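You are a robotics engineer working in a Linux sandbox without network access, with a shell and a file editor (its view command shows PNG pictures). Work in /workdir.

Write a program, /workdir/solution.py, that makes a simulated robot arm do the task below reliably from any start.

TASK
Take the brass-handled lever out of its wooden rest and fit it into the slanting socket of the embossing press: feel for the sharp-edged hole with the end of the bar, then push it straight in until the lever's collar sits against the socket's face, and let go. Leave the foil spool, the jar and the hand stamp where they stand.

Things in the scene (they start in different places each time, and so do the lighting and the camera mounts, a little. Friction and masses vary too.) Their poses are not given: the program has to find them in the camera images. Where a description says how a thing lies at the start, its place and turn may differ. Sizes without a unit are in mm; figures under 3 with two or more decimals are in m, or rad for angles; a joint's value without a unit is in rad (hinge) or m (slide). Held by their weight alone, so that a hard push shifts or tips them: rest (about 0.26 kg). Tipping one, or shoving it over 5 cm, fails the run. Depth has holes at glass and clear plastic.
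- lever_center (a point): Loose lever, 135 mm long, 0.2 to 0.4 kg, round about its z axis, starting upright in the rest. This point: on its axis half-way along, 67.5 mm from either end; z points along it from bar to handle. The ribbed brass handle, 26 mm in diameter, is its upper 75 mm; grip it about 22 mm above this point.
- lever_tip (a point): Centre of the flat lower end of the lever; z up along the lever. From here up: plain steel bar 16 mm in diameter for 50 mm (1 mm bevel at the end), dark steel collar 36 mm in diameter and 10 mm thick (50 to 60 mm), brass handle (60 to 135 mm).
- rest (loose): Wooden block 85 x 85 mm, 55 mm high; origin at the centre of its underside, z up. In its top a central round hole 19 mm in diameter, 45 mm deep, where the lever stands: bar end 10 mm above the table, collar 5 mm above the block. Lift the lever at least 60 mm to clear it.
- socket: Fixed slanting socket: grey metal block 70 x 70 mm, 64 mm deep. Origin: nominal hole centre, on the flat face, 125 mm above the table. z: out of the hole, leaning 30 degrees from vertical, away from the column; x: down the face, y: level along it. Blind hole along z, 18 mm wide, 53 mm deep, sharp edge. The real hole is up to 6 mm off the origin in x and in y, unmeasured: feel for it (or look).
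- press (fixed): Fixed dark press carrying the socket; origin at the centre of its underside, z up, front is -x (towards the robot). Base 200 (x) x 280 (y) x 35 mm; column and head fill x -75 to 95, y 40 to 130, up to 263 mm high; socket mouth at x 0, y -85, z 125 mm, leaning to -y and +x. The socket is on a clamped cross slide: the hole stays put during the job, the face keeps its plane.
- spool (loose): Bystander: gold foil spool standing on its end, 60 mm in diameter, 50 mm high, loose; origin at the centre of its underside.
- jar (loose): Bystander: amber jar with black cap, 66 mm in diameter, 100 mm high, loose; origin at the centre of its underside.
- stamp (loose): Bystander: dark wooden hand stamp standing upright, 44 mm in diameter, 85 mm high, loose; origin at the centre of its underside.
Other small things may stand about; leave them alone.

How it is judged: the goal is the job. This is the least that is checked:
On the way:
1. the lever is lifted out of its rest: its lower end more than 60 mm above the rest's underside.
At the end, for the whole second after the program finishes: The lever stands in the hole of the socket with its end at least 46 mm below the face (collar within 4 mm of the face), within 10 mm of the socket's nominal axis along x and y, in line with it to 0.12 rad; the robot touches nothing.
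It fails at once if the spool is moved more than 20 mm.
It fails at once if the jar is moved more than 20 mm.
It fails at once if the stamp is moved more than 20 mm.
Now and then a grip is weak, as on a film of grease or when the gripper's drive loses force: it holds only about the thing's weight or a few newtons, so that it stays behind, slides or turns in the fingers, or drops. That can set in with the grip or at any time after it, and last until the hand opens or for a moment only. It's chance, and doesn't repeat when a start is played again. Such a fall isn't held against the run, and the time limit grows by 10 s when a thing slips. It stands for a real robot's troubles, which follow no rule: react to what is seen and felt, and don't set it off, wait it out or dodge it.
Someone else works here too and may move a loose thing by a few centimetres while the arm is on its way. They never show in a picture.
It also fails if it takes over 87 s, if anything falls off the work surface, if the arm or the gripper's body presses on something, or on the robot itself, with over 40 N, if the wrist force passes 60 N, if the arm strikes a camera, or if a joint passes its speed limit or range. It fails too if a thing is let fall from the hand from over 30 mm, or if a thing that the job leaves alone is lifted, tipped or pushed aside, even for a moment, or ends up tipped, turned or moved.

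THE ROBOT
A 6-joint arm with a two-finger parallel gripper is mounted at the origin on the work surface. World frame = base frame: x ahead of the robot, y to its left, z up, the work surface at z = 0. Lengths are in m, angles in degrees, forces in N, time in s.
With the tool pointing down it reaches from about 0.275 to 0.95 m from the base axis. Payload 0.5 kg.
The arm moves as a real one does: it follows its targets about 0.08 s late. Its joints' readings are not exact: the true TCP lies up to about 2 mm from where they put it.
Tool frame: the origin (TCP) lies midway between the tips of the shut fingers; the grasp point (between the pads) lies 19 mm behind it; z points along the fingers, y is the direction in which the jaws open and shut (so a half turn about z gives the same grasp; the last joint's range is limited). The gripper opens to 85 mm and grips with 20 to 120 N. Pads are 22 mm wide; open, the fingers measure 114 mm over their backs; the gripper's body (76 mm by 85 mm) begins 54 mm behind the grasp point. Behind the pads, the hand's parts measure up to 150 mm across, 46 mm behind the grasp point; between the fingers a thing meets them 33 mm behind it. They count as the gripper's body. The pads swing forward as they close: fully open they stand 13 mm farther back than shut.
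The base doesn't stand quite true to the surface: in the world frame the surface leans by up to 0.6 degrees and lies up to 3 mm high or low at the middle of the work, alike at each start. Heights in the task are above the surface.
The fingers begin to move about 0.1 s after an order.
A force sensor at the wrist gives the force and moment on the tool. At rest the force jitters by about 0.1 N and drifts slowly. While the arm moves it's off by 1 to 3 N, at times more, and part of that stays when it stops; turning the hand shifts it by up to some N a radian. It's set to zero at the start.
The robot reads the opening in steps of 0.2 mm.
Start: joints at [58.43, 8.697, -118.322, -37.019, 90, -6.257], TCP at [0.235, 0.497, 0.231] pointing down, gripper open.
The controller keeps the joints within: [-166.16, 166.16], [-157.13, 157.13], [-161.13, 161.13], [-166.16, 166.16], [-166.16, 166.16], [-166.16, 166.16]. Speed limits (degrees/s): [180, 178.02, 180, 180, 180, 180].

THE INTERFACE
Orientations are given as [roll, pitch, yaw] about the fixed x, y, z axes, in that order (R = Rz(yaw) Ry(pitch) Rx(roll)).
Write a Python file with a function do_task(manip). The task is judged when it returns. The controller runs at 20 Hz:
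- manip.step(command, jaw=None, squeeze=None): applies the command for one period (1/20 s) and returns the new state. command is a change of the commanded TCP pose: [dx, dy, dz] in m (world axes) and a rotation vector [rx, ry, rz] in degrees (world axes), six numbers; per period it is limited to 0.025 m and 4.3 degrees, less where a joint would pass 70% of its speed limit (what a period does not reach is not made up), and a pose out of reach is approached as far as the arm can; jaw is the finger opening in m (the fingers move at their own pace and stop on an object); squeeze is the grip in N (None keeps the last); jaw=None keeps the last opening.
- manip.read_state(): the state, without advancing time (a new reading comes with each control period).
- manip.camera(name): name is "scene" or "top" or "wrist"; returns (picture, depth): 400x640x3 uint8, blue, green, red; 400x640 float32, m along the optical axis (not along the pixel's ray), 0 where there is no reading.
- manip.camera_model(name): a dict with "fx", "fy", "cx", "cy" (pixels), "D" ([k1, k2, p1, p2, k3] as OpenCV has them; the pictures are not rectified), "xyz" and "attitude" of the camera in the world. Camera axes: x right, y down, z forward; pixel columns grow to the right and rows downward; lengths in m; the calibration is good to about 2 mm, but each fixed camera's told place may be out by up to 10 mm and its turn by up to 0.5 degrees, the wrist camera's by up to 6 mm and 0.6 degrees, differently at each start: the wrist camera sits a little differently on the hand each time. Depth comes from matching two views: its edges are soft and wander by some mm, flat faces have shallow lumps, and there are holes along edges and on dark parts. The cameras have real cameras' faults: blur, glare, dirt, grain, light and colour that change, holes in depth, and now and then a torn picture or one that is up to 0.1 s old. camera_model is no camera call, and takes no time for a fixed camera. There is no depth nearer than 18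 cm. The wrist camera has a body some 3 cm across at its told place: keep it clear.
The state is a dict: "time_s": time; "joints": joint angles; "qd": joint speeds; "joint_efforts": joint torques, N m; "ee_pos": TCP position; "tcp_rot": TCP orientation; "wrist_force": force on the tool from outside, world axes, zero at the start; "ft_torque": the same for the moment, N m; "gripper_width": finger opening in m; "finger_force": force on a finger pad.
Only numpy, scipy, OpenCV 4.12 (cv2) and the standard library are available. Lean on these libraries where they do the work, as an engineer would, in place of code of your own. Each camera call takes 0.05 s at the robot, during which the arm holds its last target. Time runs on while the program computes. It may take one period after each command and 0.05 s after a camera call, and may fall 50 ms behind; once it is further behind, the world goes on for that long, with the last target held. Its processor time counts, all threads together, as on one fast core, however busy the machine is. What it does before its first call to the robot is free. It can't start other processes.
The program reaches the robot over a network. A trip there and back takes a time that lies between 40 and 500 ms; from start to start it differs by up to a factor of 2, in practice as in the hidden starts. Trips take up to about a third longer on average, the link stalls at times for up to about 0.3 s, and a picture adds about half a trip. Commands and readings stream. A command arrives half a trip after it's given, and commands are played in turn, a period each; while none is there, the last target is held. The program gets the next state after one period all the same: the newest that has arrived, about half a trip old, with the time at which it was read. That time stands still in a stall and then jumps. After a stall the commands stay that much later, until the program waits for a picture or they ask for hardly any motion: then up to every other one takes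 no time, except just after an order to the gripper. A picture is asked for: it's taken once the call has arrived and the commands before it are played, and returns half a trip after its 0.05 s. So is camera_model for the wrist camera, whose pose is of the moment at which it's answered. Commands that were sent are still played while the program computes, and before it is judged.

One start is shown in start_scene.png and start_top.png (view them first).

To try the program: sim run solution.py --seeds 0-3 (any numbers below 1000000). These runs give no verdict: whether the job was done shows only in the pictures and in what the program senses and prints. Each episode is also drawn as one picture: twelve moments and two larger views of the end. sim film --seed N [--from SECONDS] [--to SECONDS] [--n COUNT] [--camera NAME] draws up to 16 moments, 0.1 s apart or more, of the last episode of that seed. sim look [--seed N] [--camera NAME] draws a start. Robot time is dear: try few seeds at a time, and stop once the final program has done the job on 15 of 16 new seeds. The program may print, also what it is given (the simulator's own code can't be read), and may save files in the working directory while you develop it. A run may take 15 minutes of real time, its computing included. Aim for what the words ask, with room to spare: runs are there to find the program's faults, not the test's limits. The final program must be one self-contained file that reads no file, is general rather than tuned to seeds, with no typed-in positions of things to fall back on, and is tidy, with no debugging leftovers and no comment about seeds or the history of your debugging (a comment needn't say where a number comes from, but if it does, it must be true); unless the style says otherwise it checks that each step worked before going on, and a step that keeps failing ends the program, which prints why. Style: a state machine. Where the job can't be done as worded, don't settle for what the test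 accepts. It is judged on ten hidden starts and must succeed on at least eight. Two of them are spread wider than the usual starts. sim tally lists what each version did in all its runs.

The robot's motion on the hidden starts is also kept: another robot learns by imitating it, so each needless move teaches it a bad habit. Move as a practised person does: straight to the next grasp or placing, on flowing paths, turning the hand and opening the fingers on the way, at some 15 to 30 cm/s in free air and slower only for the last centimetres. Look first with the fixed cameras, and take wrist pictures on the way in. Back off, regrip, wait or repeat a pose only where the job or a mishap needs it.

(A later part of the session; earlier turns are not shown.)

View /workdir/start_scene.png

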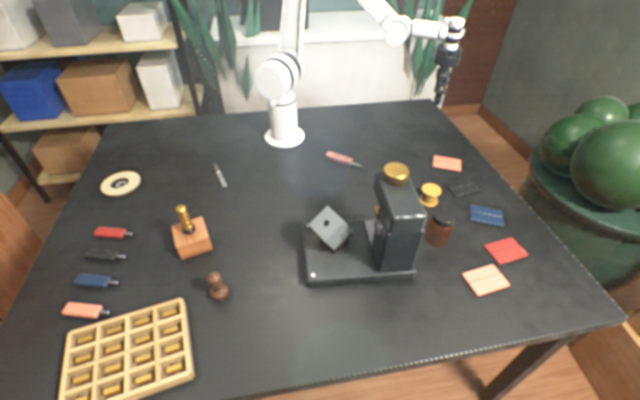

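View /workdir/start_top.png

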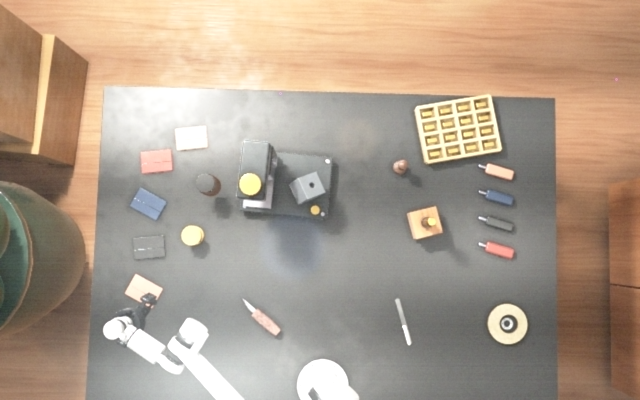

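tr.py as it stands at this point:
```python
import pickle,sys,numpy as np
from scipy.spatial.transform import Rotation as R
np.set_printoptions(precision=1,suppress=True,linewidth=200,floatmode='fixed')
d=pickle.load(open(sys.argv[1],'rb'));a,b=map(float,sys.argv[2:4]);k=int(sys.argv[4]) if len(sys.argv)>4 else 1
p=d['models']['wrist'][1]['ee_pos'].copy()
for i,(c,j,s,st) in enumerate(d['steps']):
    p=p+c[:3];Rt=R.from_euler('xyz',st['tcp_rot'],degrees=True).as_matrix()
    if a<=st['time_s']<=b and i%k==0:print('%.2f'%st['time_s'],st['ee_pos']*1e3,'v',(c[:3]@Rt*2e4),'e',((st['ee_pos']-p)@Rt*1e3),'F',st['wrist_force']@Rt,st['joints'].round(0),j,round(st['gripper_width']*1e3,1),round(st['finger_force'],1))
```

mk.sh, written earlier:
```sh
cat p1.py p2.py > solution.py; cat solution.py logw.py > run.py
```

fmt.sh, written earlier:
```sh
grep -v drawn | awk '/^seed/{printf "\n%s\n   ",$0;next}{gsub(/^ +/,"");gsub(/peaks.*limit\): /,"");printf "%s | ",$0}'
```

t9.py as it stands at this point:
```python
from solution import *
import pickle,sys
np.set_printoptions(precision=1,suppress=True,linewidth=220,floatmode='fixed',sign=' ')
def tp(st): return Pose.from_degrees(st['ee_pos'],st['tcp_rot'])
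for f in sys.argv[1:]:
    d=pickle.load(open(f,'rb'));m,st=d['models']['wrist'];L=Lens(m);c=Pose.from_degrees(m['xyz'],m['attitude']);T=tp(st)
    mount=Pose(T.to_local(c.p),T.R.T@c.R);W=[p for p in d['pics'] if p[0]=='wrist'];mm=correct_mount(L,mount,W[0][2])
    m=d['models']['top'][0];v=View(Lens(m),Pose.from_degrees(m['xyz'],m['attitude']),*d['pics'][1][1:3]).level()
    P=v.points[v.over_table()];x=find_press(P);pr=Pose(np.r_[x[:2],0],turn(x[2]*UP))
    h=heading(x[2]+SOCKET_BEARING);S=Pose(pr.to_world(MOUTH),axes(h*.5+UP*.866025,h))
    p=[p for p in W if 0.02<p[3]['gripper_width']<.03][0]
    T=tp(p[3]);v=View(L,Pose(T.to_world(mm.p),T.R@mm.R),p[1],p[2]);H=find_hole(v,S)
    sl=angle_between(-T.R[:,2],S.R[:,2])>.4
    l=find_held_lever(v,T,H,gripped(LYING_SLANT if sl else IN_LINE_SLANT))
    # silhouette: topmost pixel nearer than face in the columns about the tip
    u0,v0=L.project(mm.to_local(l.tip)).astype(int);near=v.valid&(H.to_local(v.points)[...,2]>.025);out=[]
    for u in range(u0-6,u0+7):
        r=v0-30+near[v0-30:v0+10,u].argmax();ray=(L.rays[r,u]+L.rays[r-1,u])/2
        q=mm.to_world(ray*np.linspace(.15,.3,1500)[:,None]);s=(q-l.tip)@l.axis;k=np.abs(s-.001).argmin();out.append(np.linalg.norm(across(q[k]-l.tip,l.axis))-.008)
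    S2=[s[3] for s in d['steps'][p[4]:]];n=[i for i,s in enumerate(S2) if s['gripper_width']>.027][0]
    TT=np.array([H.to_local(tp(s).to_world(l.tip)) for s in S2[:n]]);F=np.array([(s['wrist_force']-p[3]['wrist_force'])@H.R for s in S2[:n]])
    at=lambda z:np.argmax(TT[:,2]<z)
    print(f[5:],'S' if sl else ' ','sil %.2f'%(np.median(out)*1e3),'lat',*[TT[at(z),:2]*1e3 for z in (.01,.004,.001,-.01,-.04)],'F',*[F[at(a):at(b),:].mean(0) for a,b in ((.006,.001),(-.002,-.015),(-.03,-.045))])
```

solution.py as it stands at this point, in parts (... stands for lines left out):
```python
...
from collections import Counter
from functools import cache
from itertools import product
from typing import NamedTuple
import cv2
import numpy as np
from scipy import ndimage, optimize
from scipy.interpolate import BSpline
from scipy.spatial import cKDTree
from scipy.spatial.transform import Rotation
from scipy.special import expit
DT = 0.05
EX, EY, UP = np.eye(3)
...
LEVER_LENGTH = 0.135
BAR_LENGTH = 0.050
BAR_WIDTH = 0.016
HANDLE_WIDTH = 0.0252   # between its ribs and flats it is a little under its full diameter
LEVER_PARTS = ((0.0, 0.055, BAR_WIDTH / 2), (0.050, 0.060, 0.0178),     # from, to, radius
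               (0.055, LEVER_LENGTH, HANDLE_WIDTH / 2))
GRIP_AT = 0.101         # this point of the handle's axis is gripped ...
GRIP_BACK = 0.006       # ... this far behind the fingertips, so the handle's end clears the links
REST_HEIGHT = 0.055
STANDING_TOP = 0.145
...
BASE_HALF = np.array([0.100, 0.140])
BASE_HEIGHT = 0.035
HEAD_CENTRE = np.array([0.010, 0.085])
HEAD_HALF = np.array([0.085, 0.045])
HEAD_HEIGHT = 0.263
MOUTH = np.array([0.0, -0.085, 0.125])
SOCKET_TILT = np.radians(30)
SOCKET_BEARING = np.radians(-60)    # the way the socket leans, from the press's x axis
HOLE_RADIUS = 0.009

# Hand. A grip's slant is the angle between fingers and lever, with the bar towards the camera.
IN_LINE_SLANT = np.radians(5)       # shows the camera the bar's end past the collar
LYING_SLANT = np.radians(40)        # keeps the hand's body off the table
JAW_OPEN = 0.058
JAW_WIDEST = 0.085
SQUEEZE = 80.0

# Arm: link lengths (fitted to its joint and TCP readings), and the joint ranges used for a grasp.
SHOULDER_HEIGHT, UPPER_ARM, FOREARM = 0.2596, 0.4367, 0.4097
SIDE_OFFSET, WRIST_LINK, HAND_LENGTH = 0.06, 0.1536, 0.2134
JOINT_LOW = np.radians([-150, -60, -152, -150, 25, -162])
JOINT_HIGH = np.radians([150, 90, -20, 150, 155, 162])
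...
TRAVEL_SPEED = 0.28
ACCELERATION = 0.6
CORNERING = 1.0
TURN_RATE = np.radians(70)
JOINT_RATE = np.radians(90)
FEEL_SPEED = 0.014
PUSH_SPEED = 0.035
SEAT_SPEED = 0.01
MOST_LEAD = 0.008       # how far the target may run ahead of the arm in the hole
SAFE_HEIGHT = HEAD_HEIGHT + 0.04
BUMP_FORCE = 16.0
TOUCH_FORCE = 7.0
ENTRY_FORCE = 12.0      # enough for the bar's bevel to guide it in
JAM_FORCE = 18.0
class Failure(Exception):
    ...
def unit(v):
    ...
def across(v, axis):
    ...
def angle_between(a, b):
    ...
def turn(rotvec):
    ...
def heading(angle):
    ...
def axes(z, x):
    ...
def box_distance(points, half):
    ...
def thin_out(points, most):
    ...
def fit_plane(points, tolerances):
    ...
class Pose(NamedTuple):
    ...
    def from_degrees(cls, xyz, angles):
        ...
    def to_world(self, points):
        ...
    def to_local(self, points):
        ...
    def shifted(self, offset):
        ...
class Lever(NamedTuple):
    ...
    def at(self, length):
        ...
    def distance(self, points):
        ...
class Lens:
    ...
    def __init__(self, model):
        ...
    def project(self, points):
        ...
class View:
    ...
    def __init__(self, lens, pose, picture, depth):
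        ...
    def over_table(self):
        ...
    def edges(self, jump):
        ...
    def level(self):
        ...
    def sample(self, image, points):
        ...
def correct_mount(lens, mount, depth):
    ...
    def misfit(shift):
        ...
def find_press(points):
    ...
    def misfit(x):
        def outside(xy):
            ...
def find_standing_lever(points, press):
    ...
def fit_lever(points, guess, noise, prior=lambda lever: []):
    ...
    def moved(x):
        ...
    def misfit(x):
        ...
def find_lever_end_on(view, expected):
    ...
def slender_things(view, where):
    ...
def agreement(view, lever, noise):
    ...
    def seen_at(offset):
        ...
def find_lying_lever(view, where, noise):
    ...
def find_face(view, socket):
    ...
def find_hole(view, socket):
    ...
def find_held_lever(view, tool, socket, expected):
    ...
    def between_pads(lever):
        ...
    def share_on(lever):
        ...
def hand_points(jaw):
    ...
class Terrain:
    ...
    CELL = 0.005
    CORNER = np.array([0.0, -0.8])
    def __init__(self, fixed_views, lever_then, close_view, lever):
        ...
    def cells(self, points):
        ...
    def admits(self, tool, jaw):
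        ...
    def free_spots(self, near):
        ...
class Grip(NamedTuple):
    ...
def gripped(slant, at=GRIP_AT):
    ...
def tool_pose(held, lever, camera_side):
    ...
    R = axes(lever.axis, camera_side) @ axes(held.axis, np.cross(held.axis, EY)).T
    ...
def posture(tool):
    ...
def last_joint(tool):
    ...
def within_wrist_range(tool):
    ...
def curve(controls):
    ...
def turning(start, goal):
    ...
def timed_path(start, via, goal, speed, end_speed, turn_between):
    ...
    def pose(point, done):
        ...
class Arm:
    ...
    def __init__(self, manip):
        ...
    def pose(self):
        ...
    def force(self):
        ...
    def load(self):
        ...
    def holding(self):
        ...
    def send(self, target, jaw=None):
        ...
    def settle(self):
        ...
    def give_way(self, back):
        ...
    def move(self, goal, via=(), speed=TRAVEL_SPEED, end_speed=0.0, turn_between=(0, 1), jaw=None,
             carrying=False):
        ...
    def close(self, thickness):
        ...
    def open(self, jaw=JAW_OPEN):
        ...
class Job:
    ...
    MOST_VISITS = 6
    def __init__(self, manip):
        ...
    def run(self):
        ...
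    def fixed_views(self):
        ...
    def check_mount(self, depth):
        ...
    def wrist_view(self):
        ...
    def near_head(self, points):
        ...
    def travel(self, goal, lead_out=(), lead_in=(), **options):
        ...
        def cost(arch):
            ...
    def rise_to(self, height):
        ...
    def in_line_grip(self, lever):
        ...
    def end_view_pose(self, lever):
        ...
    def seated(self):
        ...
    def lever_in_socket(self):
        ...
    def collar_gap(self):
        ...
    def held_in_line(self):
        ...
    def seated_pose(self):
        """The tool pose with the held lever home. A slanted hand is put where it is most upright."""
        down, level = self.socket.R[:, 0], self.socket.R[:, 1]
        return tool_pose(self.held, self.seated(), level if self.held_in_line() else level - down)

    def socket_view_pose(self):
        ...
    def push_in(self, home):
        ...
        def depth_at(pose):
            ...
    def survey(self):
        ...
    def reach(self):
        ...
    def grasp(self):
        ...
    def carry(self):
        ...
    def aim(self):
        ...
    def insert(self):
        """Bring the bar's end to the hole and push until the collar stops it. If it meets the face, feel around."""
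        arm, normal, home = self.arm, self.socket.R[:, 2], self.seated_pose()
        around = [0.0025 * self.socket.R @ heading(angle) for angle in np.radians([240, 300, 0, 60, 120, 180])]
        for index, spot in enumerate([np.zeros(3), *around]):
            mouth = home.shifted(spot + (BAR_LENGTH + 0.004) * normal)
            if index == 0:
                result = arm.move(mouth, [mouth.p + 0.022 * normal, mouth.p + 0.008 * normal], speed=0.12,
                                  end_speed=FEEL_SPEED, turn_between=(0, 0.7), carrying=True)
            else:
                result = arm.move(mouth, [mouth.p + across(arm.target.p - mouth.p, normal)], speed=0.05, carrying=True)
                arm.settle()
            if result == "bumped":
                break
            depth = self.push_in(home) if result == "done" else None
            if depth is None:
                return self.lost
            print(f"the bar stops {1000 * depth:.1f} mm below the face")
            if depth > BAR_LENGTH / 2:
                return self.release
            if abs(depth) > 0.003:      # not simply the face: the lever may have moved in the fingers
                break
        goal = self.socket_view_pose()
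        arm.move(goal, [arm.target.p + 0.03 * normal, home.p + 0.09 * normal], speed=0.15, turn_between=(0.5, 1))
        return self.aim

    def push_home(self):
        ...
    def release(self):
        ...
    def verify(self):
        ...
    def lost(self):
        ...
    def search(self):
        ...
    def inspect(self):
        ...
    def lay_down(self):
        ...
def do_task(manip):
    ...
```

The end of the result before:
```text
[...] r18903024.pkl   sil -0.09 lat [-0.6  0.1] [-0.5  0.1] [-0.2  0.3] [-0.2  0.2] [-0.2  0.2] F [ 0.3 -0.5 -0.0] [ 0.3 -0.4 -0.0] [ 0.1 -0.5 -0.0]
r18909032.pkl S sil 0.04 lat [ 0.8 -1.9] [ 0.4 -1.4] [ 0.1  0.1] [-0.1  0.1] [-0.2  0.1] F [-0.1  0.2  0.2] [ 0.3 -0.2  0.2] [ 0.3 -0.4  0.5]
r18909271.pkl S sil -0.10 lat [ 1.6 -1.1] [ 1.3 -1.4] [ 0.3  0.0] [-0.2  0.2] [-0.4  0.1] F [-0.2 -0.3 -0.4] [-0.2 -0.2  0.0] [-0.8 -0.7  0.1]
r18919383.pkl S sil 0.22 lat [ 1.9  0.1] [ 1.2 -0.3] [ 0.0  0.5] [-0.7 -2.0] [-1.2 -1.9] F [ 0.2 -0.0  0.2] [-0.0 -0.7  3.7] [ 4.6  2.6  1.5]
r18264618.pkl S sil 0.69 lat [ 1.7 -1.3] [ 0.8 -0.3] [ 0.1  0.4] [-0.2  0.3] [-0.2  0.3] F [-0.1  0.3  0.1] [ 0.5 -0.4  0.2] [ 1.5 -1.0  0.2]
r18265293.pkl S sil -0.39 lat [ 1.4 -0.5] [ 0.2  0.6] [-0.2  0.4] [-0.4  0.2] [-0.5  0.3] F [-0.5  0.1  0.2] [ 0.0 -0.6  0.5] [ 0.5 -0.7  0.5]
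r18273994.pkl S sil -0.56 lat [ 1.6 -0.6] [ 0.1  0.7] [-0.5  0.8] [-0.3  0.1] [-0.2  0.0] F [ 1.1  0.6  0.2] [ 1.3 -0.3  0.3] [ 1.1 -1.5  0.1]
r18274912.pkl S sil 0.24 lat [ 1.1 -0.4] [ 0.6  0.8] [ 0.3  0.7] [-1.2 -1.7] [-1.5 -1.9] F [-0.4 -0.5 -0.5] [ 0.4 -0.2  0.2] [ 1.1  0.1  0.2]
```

```bash
cd /workdir; python3 - <<'E'
s=open('t9.py').read()
s=s[:s.index("    # silhouette")]+'''    g=cv2.GaussianBlur(p[1].astype(np.float32).mean(2),(0,0),.7);A=np.linspace(0,2*np.pi,48,endpoint=False);r=np.arange(.006,.012,.0001)
    G=np.array([heading(a)*r[:,None] for a in A]);uv=L.project(v.pose.to_local(H.to_world(G))).astype(np.float32)
    I=cv2.remap(g,uv,None,cv2.INTER_CUBIC);dI=ndimage.gaussian_filter1d(I,2,axis=1,order=1);e=r[dI.argmax(1)]
    fit=optimize.least_squares(lambda x:(e-x[0]*np.cos(A)-x[1]*np.sin(A)-x[2])*1e3,[0,0,.009],loss='cauchy',f_scale=.3)
    # block outline centre from depth
    Q=H.to_local(v.points[v.valid]);Q=Q[(abs(Q[:,2])<.001)&(abs(Q[:,:2]).max(1)<.045)];a=Q[abs(Q[:,1])<.02,0];b=Q[abs(Q[:,0]-.018)<.01,1]
    print(f[5:],'S' if sl else ' ',fit.x*1e3,np.round(e[[0,12,24,36]]*1e3,1),'outline',np.percentile(a,[.3,99.7])*1e3,np.percentile(b,[.3,99.7])*1e3)
'''
open('t10.py','w').write(s)
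E
python3 t10.py data/r1790* data/r1791* data/r1837[346]* data/r1839* data/r184* data/r186* data/r189* data/r182*; sim run run.py --seeds 100 | sh fmt.sh; f=$(ls -t data/r* | head -1); python3 t9.py $f; python3 t10.py $f; python3 tr.py $f 9.2 12 2
```

```text
r17906190.pkl   [-0.1  0.5  8.4] [ 8.5  8.8  8.4  7.5] outline [-34.7  33.9] [-33.3  34.7]
r17906191.pkl   [-0.3  0.3  8.7] [ 8.4  8.9  8.9  8.4] outline [-34.6  33.3] [-33.1  34.4]
r17906580.pkl   [-0.1  0.0  8.8] [ 8.2  8.7  9.0  8.7] outline [-34.5  33.8] [-33.8  34.5]
r17919717.pkl   [-0.3 -0.2  8.6] [ 8.1  8.1  8.8  8.7] outline [-34.7  33.8] [-33.2  34.8]
r18373991.pkl   [ 0.0  0.1  8.5] [ 9.0  8.1  8.6  7.4] outline [-34.3  34.5] [-33.2  34.1]
r18376024.pkl   [ 0.0  0.4  8.5] [ 8.6  8.6  8.4  7.9] outline [-34.5  33.8] [-33.2  34.8]
r18395807.pkl   [-0.2  0.1  8.7] [ 8.2  8.8  8.9  8.7] outline [-34.5  34.0] [-33.4  34.8]
r18396607.pkl   [-0.1  0.0  8.7] [ 8.4  8.5  8.7  8.7] outline [-34.5  33.6] [-34.1  34.2]
r18396826.pkl   [ 0.0 -0.2  8.8] [ 8.4  8.6  8.7  9.4] outline [-34.3  33.9] [-34.2  34.1]
r18410933.pkl   [-0.1  0.2  8.5] [ 8.5  8.5  8.8  7.1] outline [-34.5  34.3] [-33.7  34.3]
r18417877.pkl   [-0.1 -0.2  8.5] [ 8.8  8.3  8.5  9.2] outline [-34.4  34.0] [-33.8  34.0]
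r18418001.pkl   [-0.0 -0.0  8.6] [ 8.5  8.5  8.5  8.7] outline [-34.6  34.0] [-33.4  34.6]
r18418747.pkl   [ 0.2 -0.2  8.8] [ 8.5  8.7  8.5  9.1] outline [-34.5  34.1] [-33.6  35.2]
r18431130.pkl   [ 0.1 -0.1  8.6] [ 8.5  8.4  8.4  8.6] outline [-34.4  34.1] [-33.4  34.3]
r18664750.pkl   [-0.3  0.7  8.4] [ 8.1  8.8  8.8  6.9] outline [-34.8  33.9] [-33.4  35.2]
r18664961.pkl   [ 0.1  0.1  8.6] [ 8.8  8.4  8.7  8.5] outline [-34.4  33.9] [-34.0  34.1]
r18666390.pkl   [-0.0  0.4  8.5] [ 8.5  8.7  8.7  6.9] outline [-34.4  33.7] [-33.7  34.7]
r18680625.pkl   [-0.0  0.1  8.5] [ 8.5  8.7  8.3  8.5] outline [-34.2  33.9] [-33.5  34.4]
r18903024.pkl   [-0.2 -0.1  8.6] [ 8.3  8.6  8.7  8.5] outline [-34.6  33.9] [-33.8  34.3]
r18909032.pkl S [ 0.3  0.1  8.4] [ 8.6  8.8  8.0  8.0] outline [-34.9  34.2] [-34.8  34.7]
r18909271.pkl S [-0.0  0.1  8.6] [ 8.7  9.0  8.7  8.3] outline [-35.1  33.4] [-33.8  35.1]
r18919383.pkl S [ 0.2 -0.0  8.7] [ 7.8  8.9  8.4  8.8] outline [-34.5  33.7] [-34.3  35.3]
r18264618.pkl S [ 0.2 -0.2  8.6] [ 8.5  8.6  8.3  9.1] outline [-34.8  34.2] [-34.6  34.7]
r18265293.pkl S [ 0.2 -0.1  8.7] [ 9.1  8.7  8.2  8.7] outline [-34.8  33.7] [-34.3  35.0]
r18273994.pkl S [-0.5  0.7  8.4] [ 7.7  9.0  8.9  6.3] outline [-35.6  33.5] [-34.1  35.8]
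r18274912.pkl S [ 0.2 -0.1  8.7] [ 9.0  8.5  8.4  8.9] outline [-35.3  33.8] [-34.3  35.5]

seed 100: ran (14.67 s, 0.3 s of it while the program computed)
   {'wrist_N': 14.93, 'joint_speed': 0.26} | printed: | 0.0 s  survey | 0.6 s  reach | 4.6 s  grasp | 6.0 s  carry | 8.1 s  aim | 8.4 s  insert | the bar stops 50.2 mm below the face | 11.8 s  release | 13.0 s  verify | the collar is 0.5 mm from the face | The lever is home in the socket. | log data/r19164336.pkl | 1 run | r19164336.pkl   sil 0.23 lat [-0.2  0.2] [-0.4 -0.4] [-0.2  0.4] [-0.3  0.0] [-0.3  0.0] F [-0.4 -0.2 -0.0] [-0.6 -1.2  0.3] [-1.7 -2.0  0.4]
r19164336.pkl   [-0.3  0.0  8.6] [ 8.1  8.7  8.7  8.5] outline [-34.7  34.0] [-33.3  34.6]
9.22 [509.7  14.2 219.8] v [ 5.2  0.1 80.8] e [ -0.1  -0.5 -11.3] F [-0.7  1.7  2.5] [ -15.0    9.0 -116.0  -17.0  114.0  -34.0] None 24.3 78.6
9.32 [509.1  18.2 212.7] v [ 1.7  0.0 26.8] e [ 0.5 -0.5 -7.2] F [-0.8  2.8  3.6] [ -15.0   10.0 -117.0  -19.0  114.0  -34.0] None 24.3 78.6
9.42 [507.5  21.1 207.4] v [ 0.9  0.0 14.0] e [-0.1 -0.7 -2.3] F [-1.0  0.5  3.2] [ -14.0   10.0 -118.0  -20.0  114.0  -33.0] None 24.3 78.6
9.51 [507.5  22.0 205.9] v [ 0.9  0.0 14.0] e [ 0.0 -0.7 -2.0] F [-1.1  0.8  3.4] [ -14.0   10.0 -118.0  -20.0  114.0  -33.0] None 24.3 78.6
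9.62 [508.0  22.5 205.5] v [ 0.9  0.0 14.0] e [ 0.6 -0.8 -2.9] F [-0.9  0.9  2.9] [ -14.0   10.0 -118.0  -20.0  114.0  -33.0] None 24.3 78.6
9.72 [507.7  23.1 204.2] v [ 0.9  0.0 14.0] e [ 0.5 -0.7 -2.9] F [-1.2  0.9  2.6] [ -14.0   10.0 -118.0  -21.0  114.0  -33.0] None 24.3 78.6
9.82 [507.4  23.8 202.7] v [ 0.9  0.0 14.0] e [ 0.4 -0.7 -2.6] F [-0.9  0.5  2.0] [ -14.0   10.0 -118.0  -21.0  114.0  -33.0] None 24.3 78.6
9.91 [507.1  24.5 201.4] v [ 0.9  0.0 14.0] e [ 0.2 -0.6 -2.5] F [-1.3  0.5  3.0] [ -14.0   10.0 -118.0  -21.0  114.0  -33.0] None 24.3 78.6
10.02 [506.9  25.3 200.0] v [ 1.1  0.0 17.4] e [ 0.2 -0.6 -2.5] F [-1.2  0.9  2.8] [ -14.0   10.0 -118.0  -21.0  114.0  -33.0] None 24.3 78.6
10.12 [506.9  25.9 198.8] v [ 1.5  0.0 23.1] e [ 0.2 -0.6 -3.2] F [-2.3  1.2  2.5] [ -14.0   11.0 -119.0  -22.0  114.0  -33.0] None 24.3 78.7
10.22 [506.5  27.0 196.9] v [ 1.9  0.0 30.5] e [ 0.0 -0.7 -3.9] F [-2.0  0.5  3.3] [ -14.0   11.0 -119.0  -22.0  114.0  -33.0] None 24.3 78.7
10.32 [506.2  28.3 194.5] v [ 2.2  0.0 34.9] e [-0.0 -0.7 -4.7] F [-2.2  0.5  3.4] [ -14.0   11.0 -119.0  -22.0  114.0  -33.0] None 24.3 78.7
10.42 [505.8  29.9 191.6] v [ 2.2  0.1 34.9] e [-0.0 -0.7 -4.8] F [-2.2  0.3  2.3] [ -14.0   11.0 -119.0  -23.0  114.0  -33.0] None 24.3 78.7
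10.52 [505.4  31.7 188.5] v [ 2.2  0.1 34.9] e [-0.1 -0.7 -4.7] F [-1.5  0.9  2.4] [ -13.0   11.0 -120.0  -23.0  114.0  -32.0] None 24.3 78.7
10.62 [505.1  33.3 185.4] v [ 2.2  0.1 34.9] e [-0.0 -0.7 -4.7] F [-1.7 -0.3  2.6] [ -13.0   12.0 -120.0  -24.0  115.0  -32.0] None 24.3 78.7
10.72 [504.7  35.0 182.4] v [ 2.2  0.1 34.9] e [-0.0 -0.7 -4.7] F [-1.9  0.4  3.0] [ -13.0   12.0 -120.0  -25.0  115.0  -32.0] None 24.3 78.7
10.82 [504.3  36.7 179.4] v [ 2.2  0.1 34.9] e [-0.0 -0.7 -4.8] F [-2.4  0.2  2.3] [ -13.0   12.0 -120.0  -25.0  115.0  -32.0] None 24.3 78.7
10.92 [503.9  38.4 176.3] v [ 2.2  0.1 34.9] e [-0.1 -0.7 -4.8] F [-2.9 -0.6  2.4] [ -13.0   12.0 -121.0  -26.0  115.0  -32.0] None 24.3 78.7
11.02 [503.6  40.1 173.3] v [ 2.2  0.1 34.9] e [-0.0 -0.7 -4.8] F [-2.9 -0.6  2.4] [ -13.0   13.0 -121.0  -26.0  115.0  -31.0] None 24.3 78.7
11.12 [503.2  41.8 170.3] v [ 2.2  0.1 34.9] e [-0.0 -0.7 -4.8] F [-2.7 -0.4  2.6] [ -12.0   13.0 -121.0  -27.0  115.0  -31.0] None 24.3 78.7
11.22 [502.8  43.4 167.2] v [ 1.7  0.0 26.4] e [-0.0 -0.7 -4.1] F [-2.6 -0.5  2.9] [ -12.0   13.0 -121.0  -28.0  115.0  -31.0] None 24.3 78.7
11.32 [502.4  44.9 164.5] v [ 1.3  0.0 19.6] e [ 0.0 -0.7 -3.1] F [-2.9 -0.3  3.2] [ -12.0   13.0 -122.0  -28.0  115.0  -31.0] None 24.3 78.7
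11.42 [502.2  46.1 162.4] v [ 0.9  0.0 14.5] e [ 0.1 -0.7 -2.3] F [-2.8 -0.1  2.4] [ -12.0   14.0 -122.0  -29.0  115.0  -31.0] None 24.3 78.7
11.52 [502.0  46.9 161.0] v [ 0.7  0.0 10.8] e [ 0.1 -0.7 -1.8] F [-2.7 -0.5  2.9] [ -12.0   14.0 -122.0  -29.0  115.0  -31.0] None 24.3 78.6
11.62 [501.9  47.5 160.0] v [ 0.6  0.0 10.0] e [ 0.2 -0.7 -1.6] F [-3.1 -0.5  2.6] [ -12.0   14.0 -122.0  -29.0  115.0  -31.0] None 24.3 78.6
11.72 [502.5  47.6 159.7] v [ 0.6  0.0 10.0] e [ 0.7 -0.6 -2.5] F [-5.7 -1.5 -3.3] [ -12.0   14.0 -122.0  -29.0  115.0  -31.0] None 24.3 79.3
11.82 [503.0  47.7 159.6] v [ -3.2   0.0 -53.4] e [ 1.3 -0.5 -0.2] F [-8.9 -3.8 -9.4] [ -12.0   14.0 -122.0  -30.0  115.0  -31.0] None 24.3 79.9
11.92 [503.1  47.7 159.6] v [0.0 0.0 0.0] e [ 1.4 -0.5 -0.2] F [ -9.8  -4.4 -10.7] [ -12.0   14.0 -122.0  -30.0  115.0  -31.0] 0.058 24.3 80.1
```

```bash
cd /workdir; sim run solution.py --seeds 108-115 | sh fmt.sh; echo; sim tally | tail -5; ls -t pics | head -20
```

```text

seed 108: ran (16.6 s, 0.17 s of it while the program computed)
   {'wrist_N': 14.02, 'joint_speed': 0.25} | printed: | 0.0 s  survey | 0.5 s  reach | 4.6 s  grasp | 6.0 s  carry | 8.4 s  aim | 8.8 s  insert | the bar stops 0.4 mm below the face | the bar stops 49.8 mm below the face | 13.8 s  release | 14.9 s  verify | the collar is 0.6 mm from the face | The lever is home in the socket. | 
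seed 109: ran (16.49 s, 0.22 s of it while the program computed)
   {'wrist_N': 13.98, 'joint_speed': 0.31} | printed: | 0.1 s  survey | 0.7 s  reach | 4.5 s  grasp | 6.0 s  carry | 8.1 s  aim | 8.6 s  insert | the bar stops 1.1 mm below the face | the bar stops 50.2 mm below the face | 13.7 s  release | 14.8 s  verify | the collar is 0.4 mm from the face | The lever is home in the socket. | 
seed 110: ran (15.29 s, 0.17 s of it while the program computed)
   {'wrist_N': 11.05, 'joint_speed': 0.3} | printed: | 0.0 s  survey | 0.5 s  reach | 4.8 s  grasp | 6.2 s  carry | 8.5 s  aim | 8.8 s  insert | the bar stops 50.3 mm below the face | 12.5 s  release | 13.6 s  verify | the collar is 0.5 mm from the face | The lever is home in the socket. | 
seed 111: ran (14.12 s, 0.23 s of it while the program computed)
   {'wrist_N': 15.88, 'joint_speed': 0.47} | printed: | 0.0 s  survey | 0.6 s  reach | 4.2 s  grasp | 5.7 s  carry | 7.2 s  aim | 7.7 s  insert | the bar stops 50.1 mm below the face | 11.2 s  release | 12.4 s  verify | the collar is 0.3 mm from the face | The lever is home in the socket. | 
seed 112: ran (22.23 s, 0.15 s of it while the program computed)
   {'wrist_N': 17.85, 'joint_speed': 0.29} | printed: | 0.0 s  survey | 0.4 s  reach | 4.6 s  grasp | 6.0 s  carry | 6.8 s  lost | 6.8 s  reach | 7.7 s  grasp | 9.1 s  carry | 9.9 s  lost | 9.9 s  reach | 10.5 s  grasp | 11.9 s  carry | 13.8 s  aim | 14.0 s  insert | the bar stops 0.7 mm below the face | the bar stops 50.0 mm below the face | 19.2 s  release | 20.5 s  verify | the collar is 0.5 mm from the face | The lever is home in the socket. | 
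seed 113: ran (14.9 s, 0.16 s of it while the program computed)
   {'wrist_N': 15.67, 'joint_speed': 0.32} | printed: | 0.0 s  survey | 0.5 s  reach | 4.4 s  grasp | 5.9 s  carry | 7.9 s  aim | 8.3 s  insert | the bar stops 49.9 mm below the face | 11.7 s  release | 12.9 s  verify | the collar is 0.7 mm from the face | The lever is home in the socket. | 
seed 114: ran (15.81 s, 0.18 s of it while the program computed)
   {'wrist_N': 13.8, 'joint_speed': 0.5} | printed: | 0.0 s  survey | 0.5 s  reach | 4.7 s  grasp | 6.1 s  carry | 7.6 s  aim | 8.0 s  insert | the bar stops 0.8 mm below the face | the bar stops 49.8 mm below the face | 13.0 s  release | 14.1 s  verify | the collar is 0.7 mm from the face | The lever is home in the socket. | 
seed 115: ran (16.55 s, 0.18 s of it while the program computed)
   {'wrist_N': 13.79, 'joint_speed': 0.43} | printed: | 0.0 s  survey | 0.7 s  reach | 5.0 s  grasp | 6.5 s  carry | 8.3 s  aim | 8.7 s  insert | the bar stops 1.3 mm below the face | the bar stops 50.2 mm below the face | 13.5 s  release | 14.7 s  verify | the collar is 0.6 mm from the face | The lever is home in the socket. | 8 run | 
version 9, rund.py: 4 runs, on seeds 12,15,24-25; peak wrist force 17 N, highest fall 0 mm, largest shift of a thing to be left alone 0 mm
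version 10, rund.py: 4 runs, on seeds 26-29; peak wrist force 26 N, highest fall 114 mm, largest shift of a thing to be left alone 0 mm
version 11, rund.py: 4 runs, on seeds 28,30-32; peak wrist force 38 N, highest fall 111 mm, largest shift of a thing to be left alone 0 mm
version 12, solution.py as it stands: 16 runs, on seeds 100-115; peak wrist force 18 N, highest fall 0 mm, largest shift of a thing to be left alone 0 mm
version 13, run.py: 1 runs, on seeds 100; peak wrist force 15 N, highest fall 0 mm, largest shift of a thing to be left alone 0 mm
film_67_115.png
film_67_114.png
film_67_113.png
film_67_112.png
film_67_111.png
film_67_110.png
film_67_109.png
film_67_108.png
film_59_100.png
film_58_107.png
film_58_106.png
film_58_105.png
film_58_104.png
film_58_103.png
film_58_102.png
film_58_101.png
film_58_100.png
film_50_32.png
film_50_31.png
film_50_30.png
```

```bash
cd /workdir; cat > probe.py <<'E'

def insert(self):
    arm,S,home=self.arm,self.socket,self.seated_pose();n=S.R[:,2]
    off=S.R@np.array([-.0005,-.0009,0])
    mouth=home.shifted(off+(BAR_LENGTH+.004)*n)
    arm.move(mouth,[mouth.p+.022*n,mouth.p+.008*n],speed=.12,end_speed=FEEL_SPEED,turn_between=(0,.7))
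    arm.move(mouth.shifted(-.012*n),speed=.012)
    for i in range(8): arm.send(arm.target)
    c=arm.target
    for t in np.arange(0,1,1/150):
        arm.send(c.shifted(S.R@heading(t*4*np.pi)*.003*min(1,t*10)))
        print('P',*(S.to_local(arm.pose.to_world(self.held.tip))*1e3).round(2),*(arm.load@S.R).round(1))
    return None
Job.insert=insert
E
cat solution.py probe.py logw.py > rund.py; sim run rund.py --seeds 108,109,114,115,104 > probe.txt; grep -c '^ *P ' probe.txt; grep -E '^seed|log' probe.txt | grep -v drawn; head -30 probe.txt
```

```text
750
seed 108: ran (20.11 s, 0.25 s of it while the program computed)
    log data/r19306975.pkl
seed 109: ran (19.83 s, 0.25 s of it while the program computed)
    log data/r19306831.pkl
seed 114: ran (19.52 s, 0.27 s of it while the program computed)
    log data/r19308001.pkl
seed 115: ran (19.91 s, 0.26 s of it while the program computed)
    log data/r19305793.pkl
seed 104: ran (19.74 s, 0.24 s of it while the program computed)
    log data/r19328540.pkl
seed 108: ran (20.11 s, 0.25 s of it while the program computed)
  peaks (forces smoothed over 0.04 s; joint_speed as a share of its limit): {'wrist_N': 10.6, 'joint_speed': 0.25}
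  printed:
      0.0 s  survey
      0.5 s  reach
      4.7 s  grasp
      6.0 s  carry
      8.4 s  aim
      8.9 s  insert
    P -0.76 -0.72 -7.93 0.4 -0.1 0.3
    P -0.78 -0.71 -7.93 0.3 -0.1 0.2
    P -0.78 -0.71 -7.92 0.6 -0.1 0.0
    P -0.77 -0.72 -7.94 0.4 0.2 0.1
    P -0.78 -0.72 -7.95 0.3 0.1 0.2
    P -0.73 -0.73 -8.03 0.2 -0.0 0.3
    P -0.62 -0.78 -8.33 0.1 0.1 0.1
    P -0.47 -0.87 -8.67 0.2 -0.0 0.1
    P -0.35 -0.94 -8.98 0.9 -0.1 0.4
    P -0.22 -1.02 -9.29 0.6 0.4 0.1
    P -0.12 -1.08 -9.57 0.6 0.0 -0.0
    P -0.04 -1.14 -9.8 0.2 0.2 0.1
    P 0.11 -1.09 -9.94 0.2 -0.0 -0.1
    P 0.31 -0.55 -9.61 0.5 -0.1 -0.1
    P 0.44 -0.04 -9.22 -1.2 -1.8 0.3
    P 0.55 0.23 -9.07 -1.8 -2.7 -0.3
    P 0.64 0.41 -9.02 -2.0 -3.5 -0.3
    P 0.61 0.6 -9.02 -1.4 -4.1 -0.5
    P 0.51 0.78 -8.91 -1.2 -4.4 -0.7
    P 0.39 0.89 -8.86 -0.6 -4.6 -0.7
    P 0.3 1.0 -8.82 -0.2 -5.2 -0.7
```

```bash
cd /workdir; cat > pr.py <<'E'
import numpy as np,cv2
from scipy import optimize
D=np.array([l.split()[1:] for l in open('probe.txt') if l.strip().startswith('P ')],float).reshape(5,150,6);o=[]
for d in D:
    F=d[:,3:5];n=np.linalg.norm(F,axis=1);k=n>1.5;u=F[k]/n[k,None]
    A=np.zeros((2*k.sum(),4));A[::2,0]=A[1::2,1]=1;A[:,2]=-u.ravel();A[:,3]=-F[k].ravel()
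    x=np.linalg.lstsq(A,d[k,:2].ravel(),rcond=None)[0];print('centre',x[:2].round(2),'clear',x[2].round(2),'mm/N',x[3].round(2))
    im=np.full((360,360,3),255,np.uint8);P=lambda p:(int(180+p[0]*40),int(180-p[1]*40));cv2.drawMarker(im,P((0,0)),(0,0,0))
    for p,f in zip(d[:,:2],F): cv2.line(im,P(p),P(p+f*.1),(0,0,255));cv2.circle(im,P(p),2,(255,0,0),-1)
    o.append(im)
cv2.imwrite('pics/w.png',np.hstack(o))
E
python3 pr.py
```

View /workdir/pics/w.png

```text
centre [ 0.07 -1.08] clear 1.06 mm/N 0.15
centre [-0.76 -1.18] clear 1.43 mm/N 0.1
centre [-0.08 -0.09] clear 0.88 mm/N 0.34
centre [-0.49 -1.14] clear 1.4 mm/N 0.1
centre [-0.25 -0.83] clear 1.28 mm/N 0.1
```

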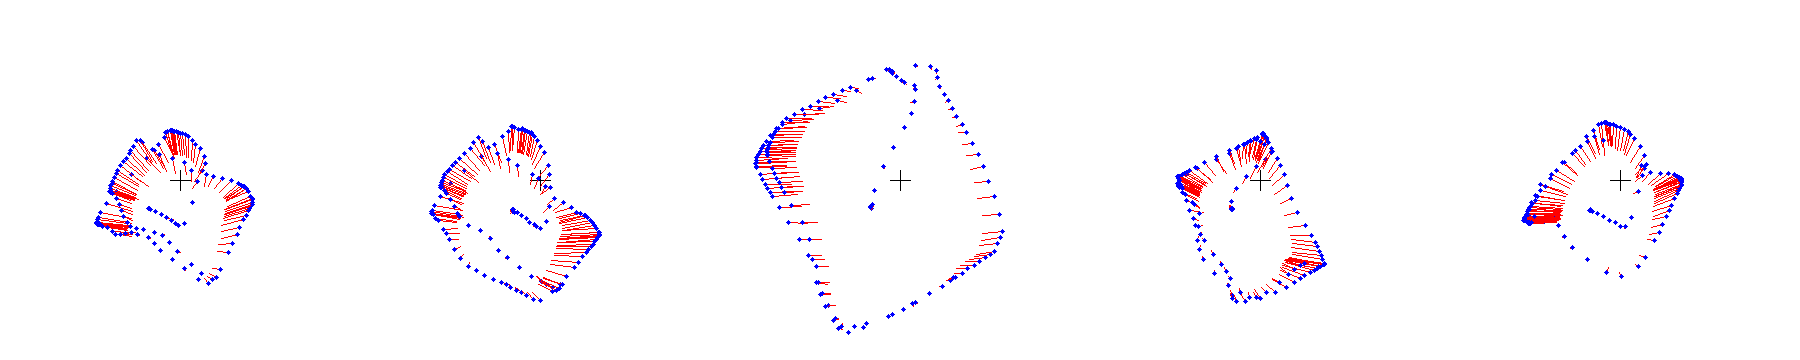

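```bash
cd /workdir; python3 - <<'E'
def rep(s,a,b):
    assert a in s,a
    return s.replace(a,b)
s=open('p1.py').read()
s=rep(s,"HOLE_RADIUS = 0.009\n","""HOLE_RADIUS = 0.009
# Calibration, in the socket's frame: where the bar feels the hole's middle, from where the camera puts it.
AIM_OFFSET = np.array([-0.0002, -0.0012, 0.0])
""")
open('p1.py','w').write(s)
s=open('p2.py').read()
s=rep(s,"        return tool_pose(self.held, self.seated(), level if self.held_in_line() else level - down)\n","""        tool = tool_pose(self.held, self.seated(), level if self.held_in_line() else level - down)
        return tool.shifted(self.socket.R @ AIM_OFFSET)
""")
s=rep(s,"np.radians([240, 300, 0, 60, 120, 180])","np.radians(np.arange(0, 360, 60))")
open('p2.py','w').write(s)
E
sh mk.sh; sim run solution.py --seeds 200-207 | sh fmt.sh
```

```text

seed 200: ran (14.48 s, 0.23 s of it while the program computed)
   {'wrist_N': 10.88, 'joint_speed': 0.37} | printed: | 0.0 s  survey | 0.6 s  reach | 4.6 s  grasp | 6.0 s  carry | 7.7 s  aim | 8.1 s  insert | the bar stops 49.7 mm below the face | 11.6 s  release | 12.8 s  verify | the collar is 0.7 mm from the face | The lever is home in the socket. | 
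seed 201: ran (15.57 s, 0.23 s of it while the program computed)
   {'wrist_N': 10.42, 'joint_speed': 0.29} | printed: | 0.0 s  survey | 0.6 s  reach | 4.7 s  grasp | 6.1 s  carry | 8.6 s  aim | 9.2 s  insert | the bar stops 49.5 mm below the face | 12.6 s  release | 13.8 s  verify | the collar is 0.6 mm from the face | The lever is home in the socket. | 
seed 202: ran (15.18 s, 0.21 s of it while the program computed)
   {'wrist_N': 10.56, 'joint_speed': 0.36} | printed: | 0.1 s  survey | 0.6 s  reach | 4.8 s  grasp | 6.1 s  carry | 8.2 s  aim | 8.5 s  insert | the bar stops 50.4 mm below the face | 12.2 s  release | 13.4 s  verify | the collar is 0.5 mm from the face | The lever is home in the socket. | 
seed 203: ran (15.07 s, 0.17 s of it while the program computed)
   {'wrist_N': 11.44, 'joint_speed': 0.39} | printed: | 0.0 s  survey | 0.6 s  reach | 4.9 s  grasp | 6.3 s  carry | 8.0 s  aim | 8.3 s  insert | the bar stops 49.8 mm below the face | 12.1 s  release | 13.3 s  verify | the collar is 0.4 mm from the face | The lever is home in the socket. | 
seed 204: ran (15.32 s, 0.21 s of it while the program computed)
   {'wrist_N': 11.82, 'joint_speed': 0.22} | printed: | 0.0 s  survey | 0.5 s  reach | 4.7 s  grasp | 6.1 s  carry | 8.4 s  aim | 8.8 s  insert | the bar stops 49.8 mm below the face | 12.4 s  release | 13.6 s  verify | the collar is 0.6 mm from the face | The lever is home in the socket. | 
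seed 205: ran (14.72 s, 0.21 s of it while the program computed)
   {'wrist_N': 8.42, 'joint_speed': 0.27} | printed: | 0.0 s  survey | 0.5 s  reach | 4.4 s  grasp | 5.8 s  carry | 8.1 s  aim | 8.6 s  insert | the bar stops 49.7 mm below the face | 11.9 s  release | 13.1 s  verify | the collar is 0.3 mm from the face | The lever is home in the socket. | 
seed 206: ran (14.87 s, 0.22 s of it while the program computed)
   {'wrist_N': 13.22, 'joint_speed': 0.33} | printed: | 0.0 s  survey | 0.6 s  reach | 4.3 s  grasp | 5.8 s  carry | 7.8 s  aim | 8.2 s  insert | the bar stops 49.9 mm below the face | 11.9 s  release | 13.1 s  verify | the collar is 0.5 mm from the face | The lever is home in the socket. | 
seed 207: ran (14.59 s, 0.15 s of it while the program computed)
   {'wrist_N': 8.45, 'joint_speed': 0.29} | printed: | 0.0 s  survey | 0.5 s  reach | 4.3 s  grasp | 5.7 s  carry | 7.8 s  aim | 8.4 s  insert | the bar stops 49.6 mm below the face | 11.8 s  release | 12.9 s  verify | the collar is 0.5 mm from the face | The lever is home in the socket. | 8 run |
```

```bash
cd /workdir; sim run solution.py --seeds 208-215 | sh fmt.sh; echo; sim tally | tail -2; python3 - <<'E'
import glob,cv2,numpy as np
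o=[]
for s in range(200,216):
    im=cv2.imread(glob.glob(f'pics/film_*_{s}.png')[0]);e=im[675:];o.append(cv2.resize(np.hstack([e[:,100:500],e[:,700:1100]]),None,fx=.6,fy=.6,interpolation=cv2.INTER_AREA))
cv2.imwrite('pics/ends.png',np.vstack([np.hstack(o[i:i+4]) for i in range(0,16,4)]))
E
```

View /workdir/pics/ends.png

```text

seed 208: ran (14.78 s, 0.17 s of it while the program computed)
   {'wrist_N': 11.53, 'joint_speed': 0.43} | printed: | 0.0 s  survey | 0.6 s  reach | 4.3 s  grasp | 5.7 s  carry | 7.4 s  aim | 7.9 s  insert | the bar stops 49.7 mm below the face | 11.7 s  release | 13.0 s  verify | the collar is 0.6 mm from the face | The lever is home in the socket. | 
seed 209: ran (14.74 s, 0.21 s of it while the program computed)
   {'wrist_N': 11.21, 'joint_speed': 0.22} | printed: | 0.0 s  survey | 0.5 s  reach | 4.6 s  grasp | 6.0 s  carry | 7.9 s  aim | 8.5 s  insert | the bar stops 49.8 mm below the face | 11.8 s  release | 13.0 s  verify | the collar is 0.7 mm from the face | The lever is home in the socket. | 
seed 210: ran (14.98 s, 0.16 s of it while the program computed)
   {'wrist_N': 10.88, 'joint_speed': 0.32} | printed: | 0.0 s  survey | 0.5 s  reach | 4.8 s  grasp | 6.2 s  carry | 8.3 s  aim | 8.7 s  insert | the bar stops 50.0 mm below the face | 12.2 s  release | 13.3 s  verify | the collar is 0.7 mm from the face | The lever is home in the socket. | 
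seed 211: ran (15.13 s, 0.22 s of it while the program computed)
   {'wrist_N': 9.76, 'joint_speed': 0.37} | printed: | 0.0 s  survey | 0.6 s  reach | 4.5 s  grasp | 6.0 s  carry | 7.7 s  aim | 8.4 s  insert | the bar stops 50.1 mm below the face | 12.2 s  release | 13.4 s  verify | the collar is 0.6 mm from the face | The lever is home in the socket. | 
seed 212: ran (14.35 s, 0.16 s of it while the program computed)
   {'wrist_N': 10.54, 'joint_speed': 0.48} | printed: | 0.0 s  survey | 0.5 s  reach | 4.6 s  grasp | 6.0 s  carry | 7.6 s  aim | 8.0 s  insert | the bar stops 50.3 mm below the face | 11.5 s  release | 12.7 s  verify | the collar is 0.5 mm from the face | The lever is home in the socket. | 
seed 213: ran (14.53 s, 0.15 s of it while the program computed)
   {'wrist_N': 8.38, 'joint_speed': 0.28} | printed: | 0.0 s  survey | 0.6 s  reach | 4.5 s  grasp | 5.9 s  carry | 8.0 s  aim | 8.3 s  insert | the bar stops 50.0 mm below the face | 11.7 s  release | 12.9 s  verify | the collar is 0.6 mm from the face | The lever is home in the socket. | 
seed 214: ran (15.02 s, 0.17 s of it while the program computed)
   {'wrist_N': 10.55, 'joint_speed': 0.43} | printed: | 0.0 s  survey | 0.6 s  reach | 4.7 s  grasp | 6.1 s  carry | 8.0 s  aim | 8.5 s  insert | the bar stops 50.5 mm below the face | 12.1 s  release | 13.3 s  verify | the collar is 0.3 mm from the face | The lever is home in the socket. | 
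seed 215: ran (14.22 s, 0.15 s of it while the program computed)
   {'wrist_N': 8.15, 'joint_speed': 0.45} | printed: | 0.0 s  survey | 0.5 s  reach | 4.3 s  grasp | 5.6 s  carry | 7.4 s  aim | 7.9 s  insert | the bar stops 50.1 mm below the face | 11.2 s  release | 12.3 s  verify | the collar is 0.5 mm from the face | The lever is home in the socket. | 8 run | 
version 14, rund.py: 5 runs, on seeds 104,108-109,114-115; peak wrist force 11 N, highest fall 0 mm, largest shift of a thing to be left alone 0 mm
version 15, solution.py as it stands: 16 runs, on seeds 200-215; peak wrist force 13 N, highest fall 0 mm, largest shift of a thing to be left alone 0 mm
```

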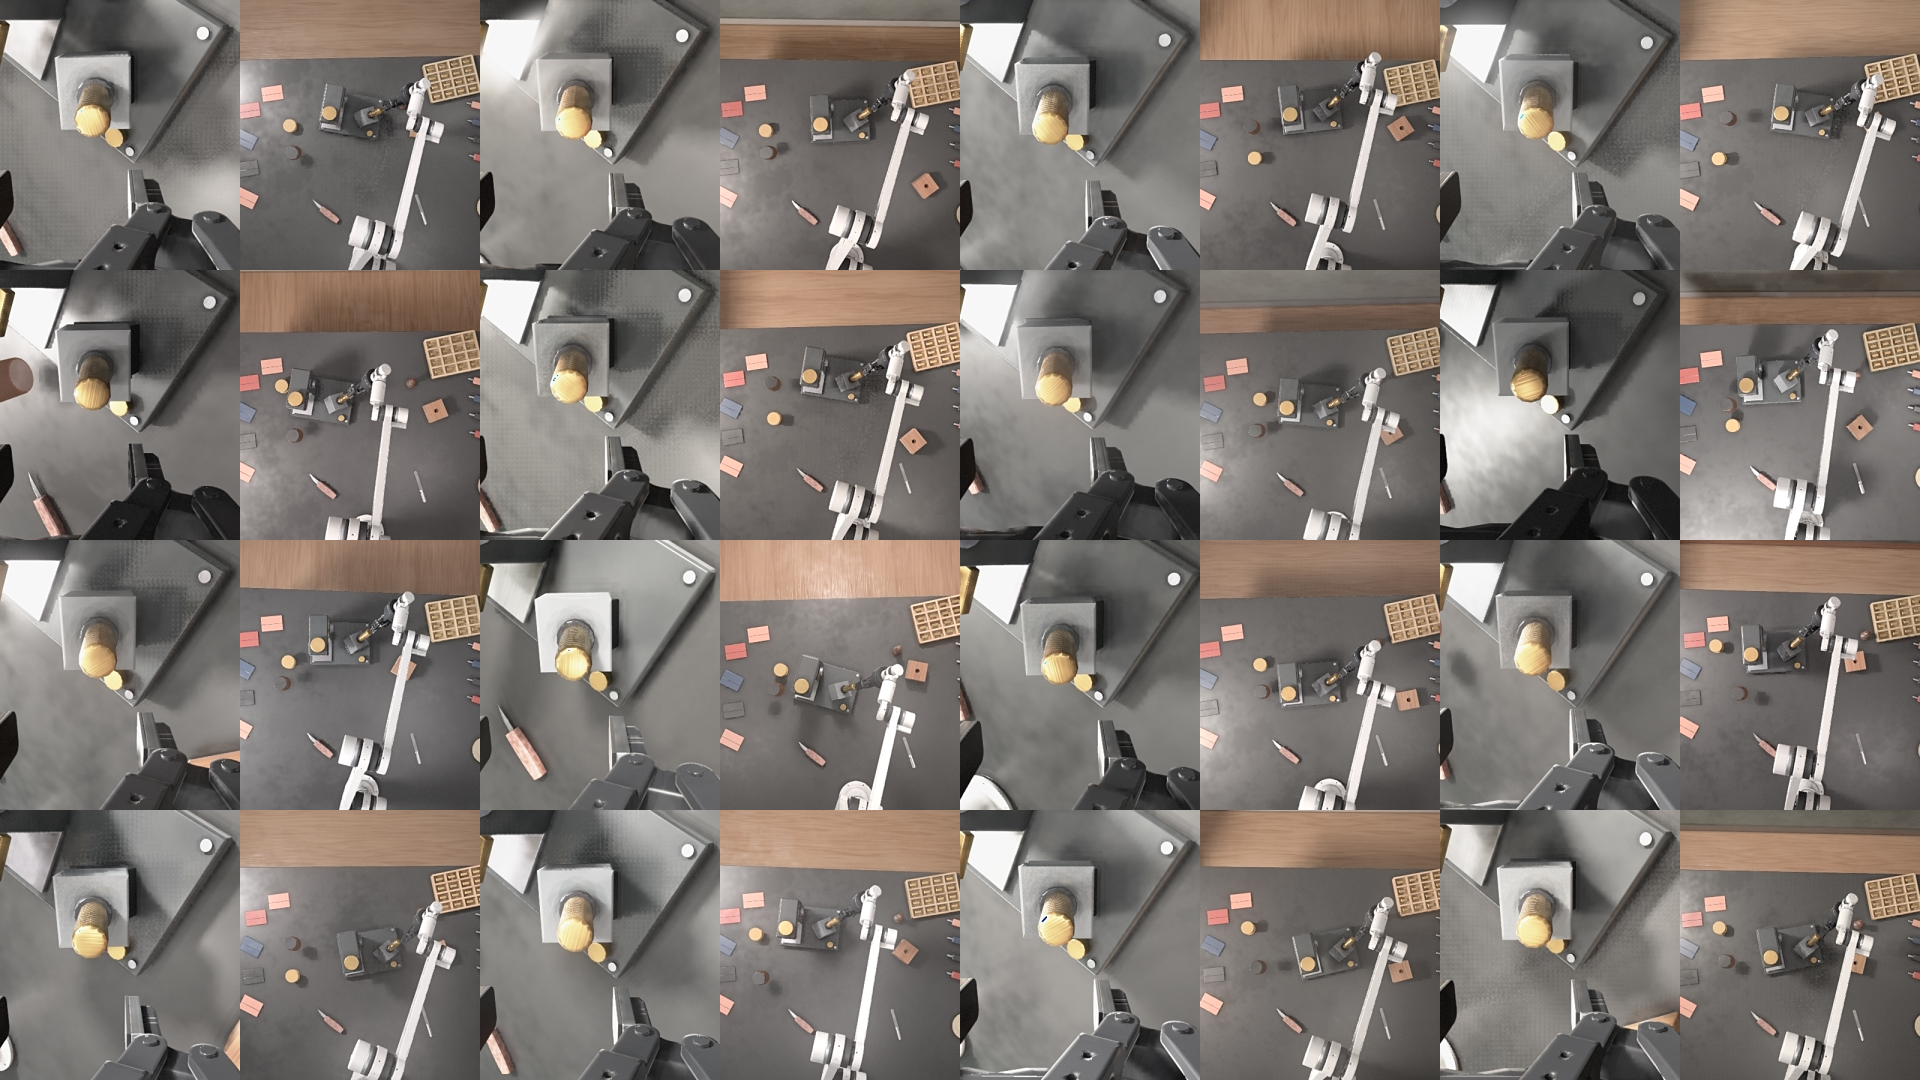

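```bash
cd /workdir; grep -n -i -E 'seed|debug|pickle|open\(' solution.py; python3 - <<'E'
import re,ast
s=open('solution.py').read();t=ast.parse(s)
names={n.name for n in ast.walk(t) if isinstance(n,(ast.FunctionDef,ast.ClassDef))}|set(re.findall(r'\b[A-Z][A-Z_]{2,}\b',s))
print('unused:',[n for n in names if len(re.findall(r'\b'+n+r'\b',s))==1], len(s.splitlines()),'lines')
E
mkdir -p dev; for f in *.py *.sh probe.txt; do [ $f = solution.py ] || mv $f dev/; done; rm -rf __pycache__; ls; sim tally | tail -1
```

```text
702:    def open(self, jaw=JAW_OPEN):
904:        arm.open(jaw)
974:        arm.open()
1081:        arm.open()
unused: ['TCP', 'MORPH_OPEN', 'MORPH_GRADIENT', 'do_task', 'INTER_NEAREST', 'MORPH_BLACKHAT'] 1093 lines
data
dev
pics
solution.py
start_scene.png
start_top.png
version 15, solution.py as it stands: 16 runs, on seeds 200-215; peak wrist force 13 N, highest fall 0 mm, largest shift of a thing to be left alone 0 mm
```

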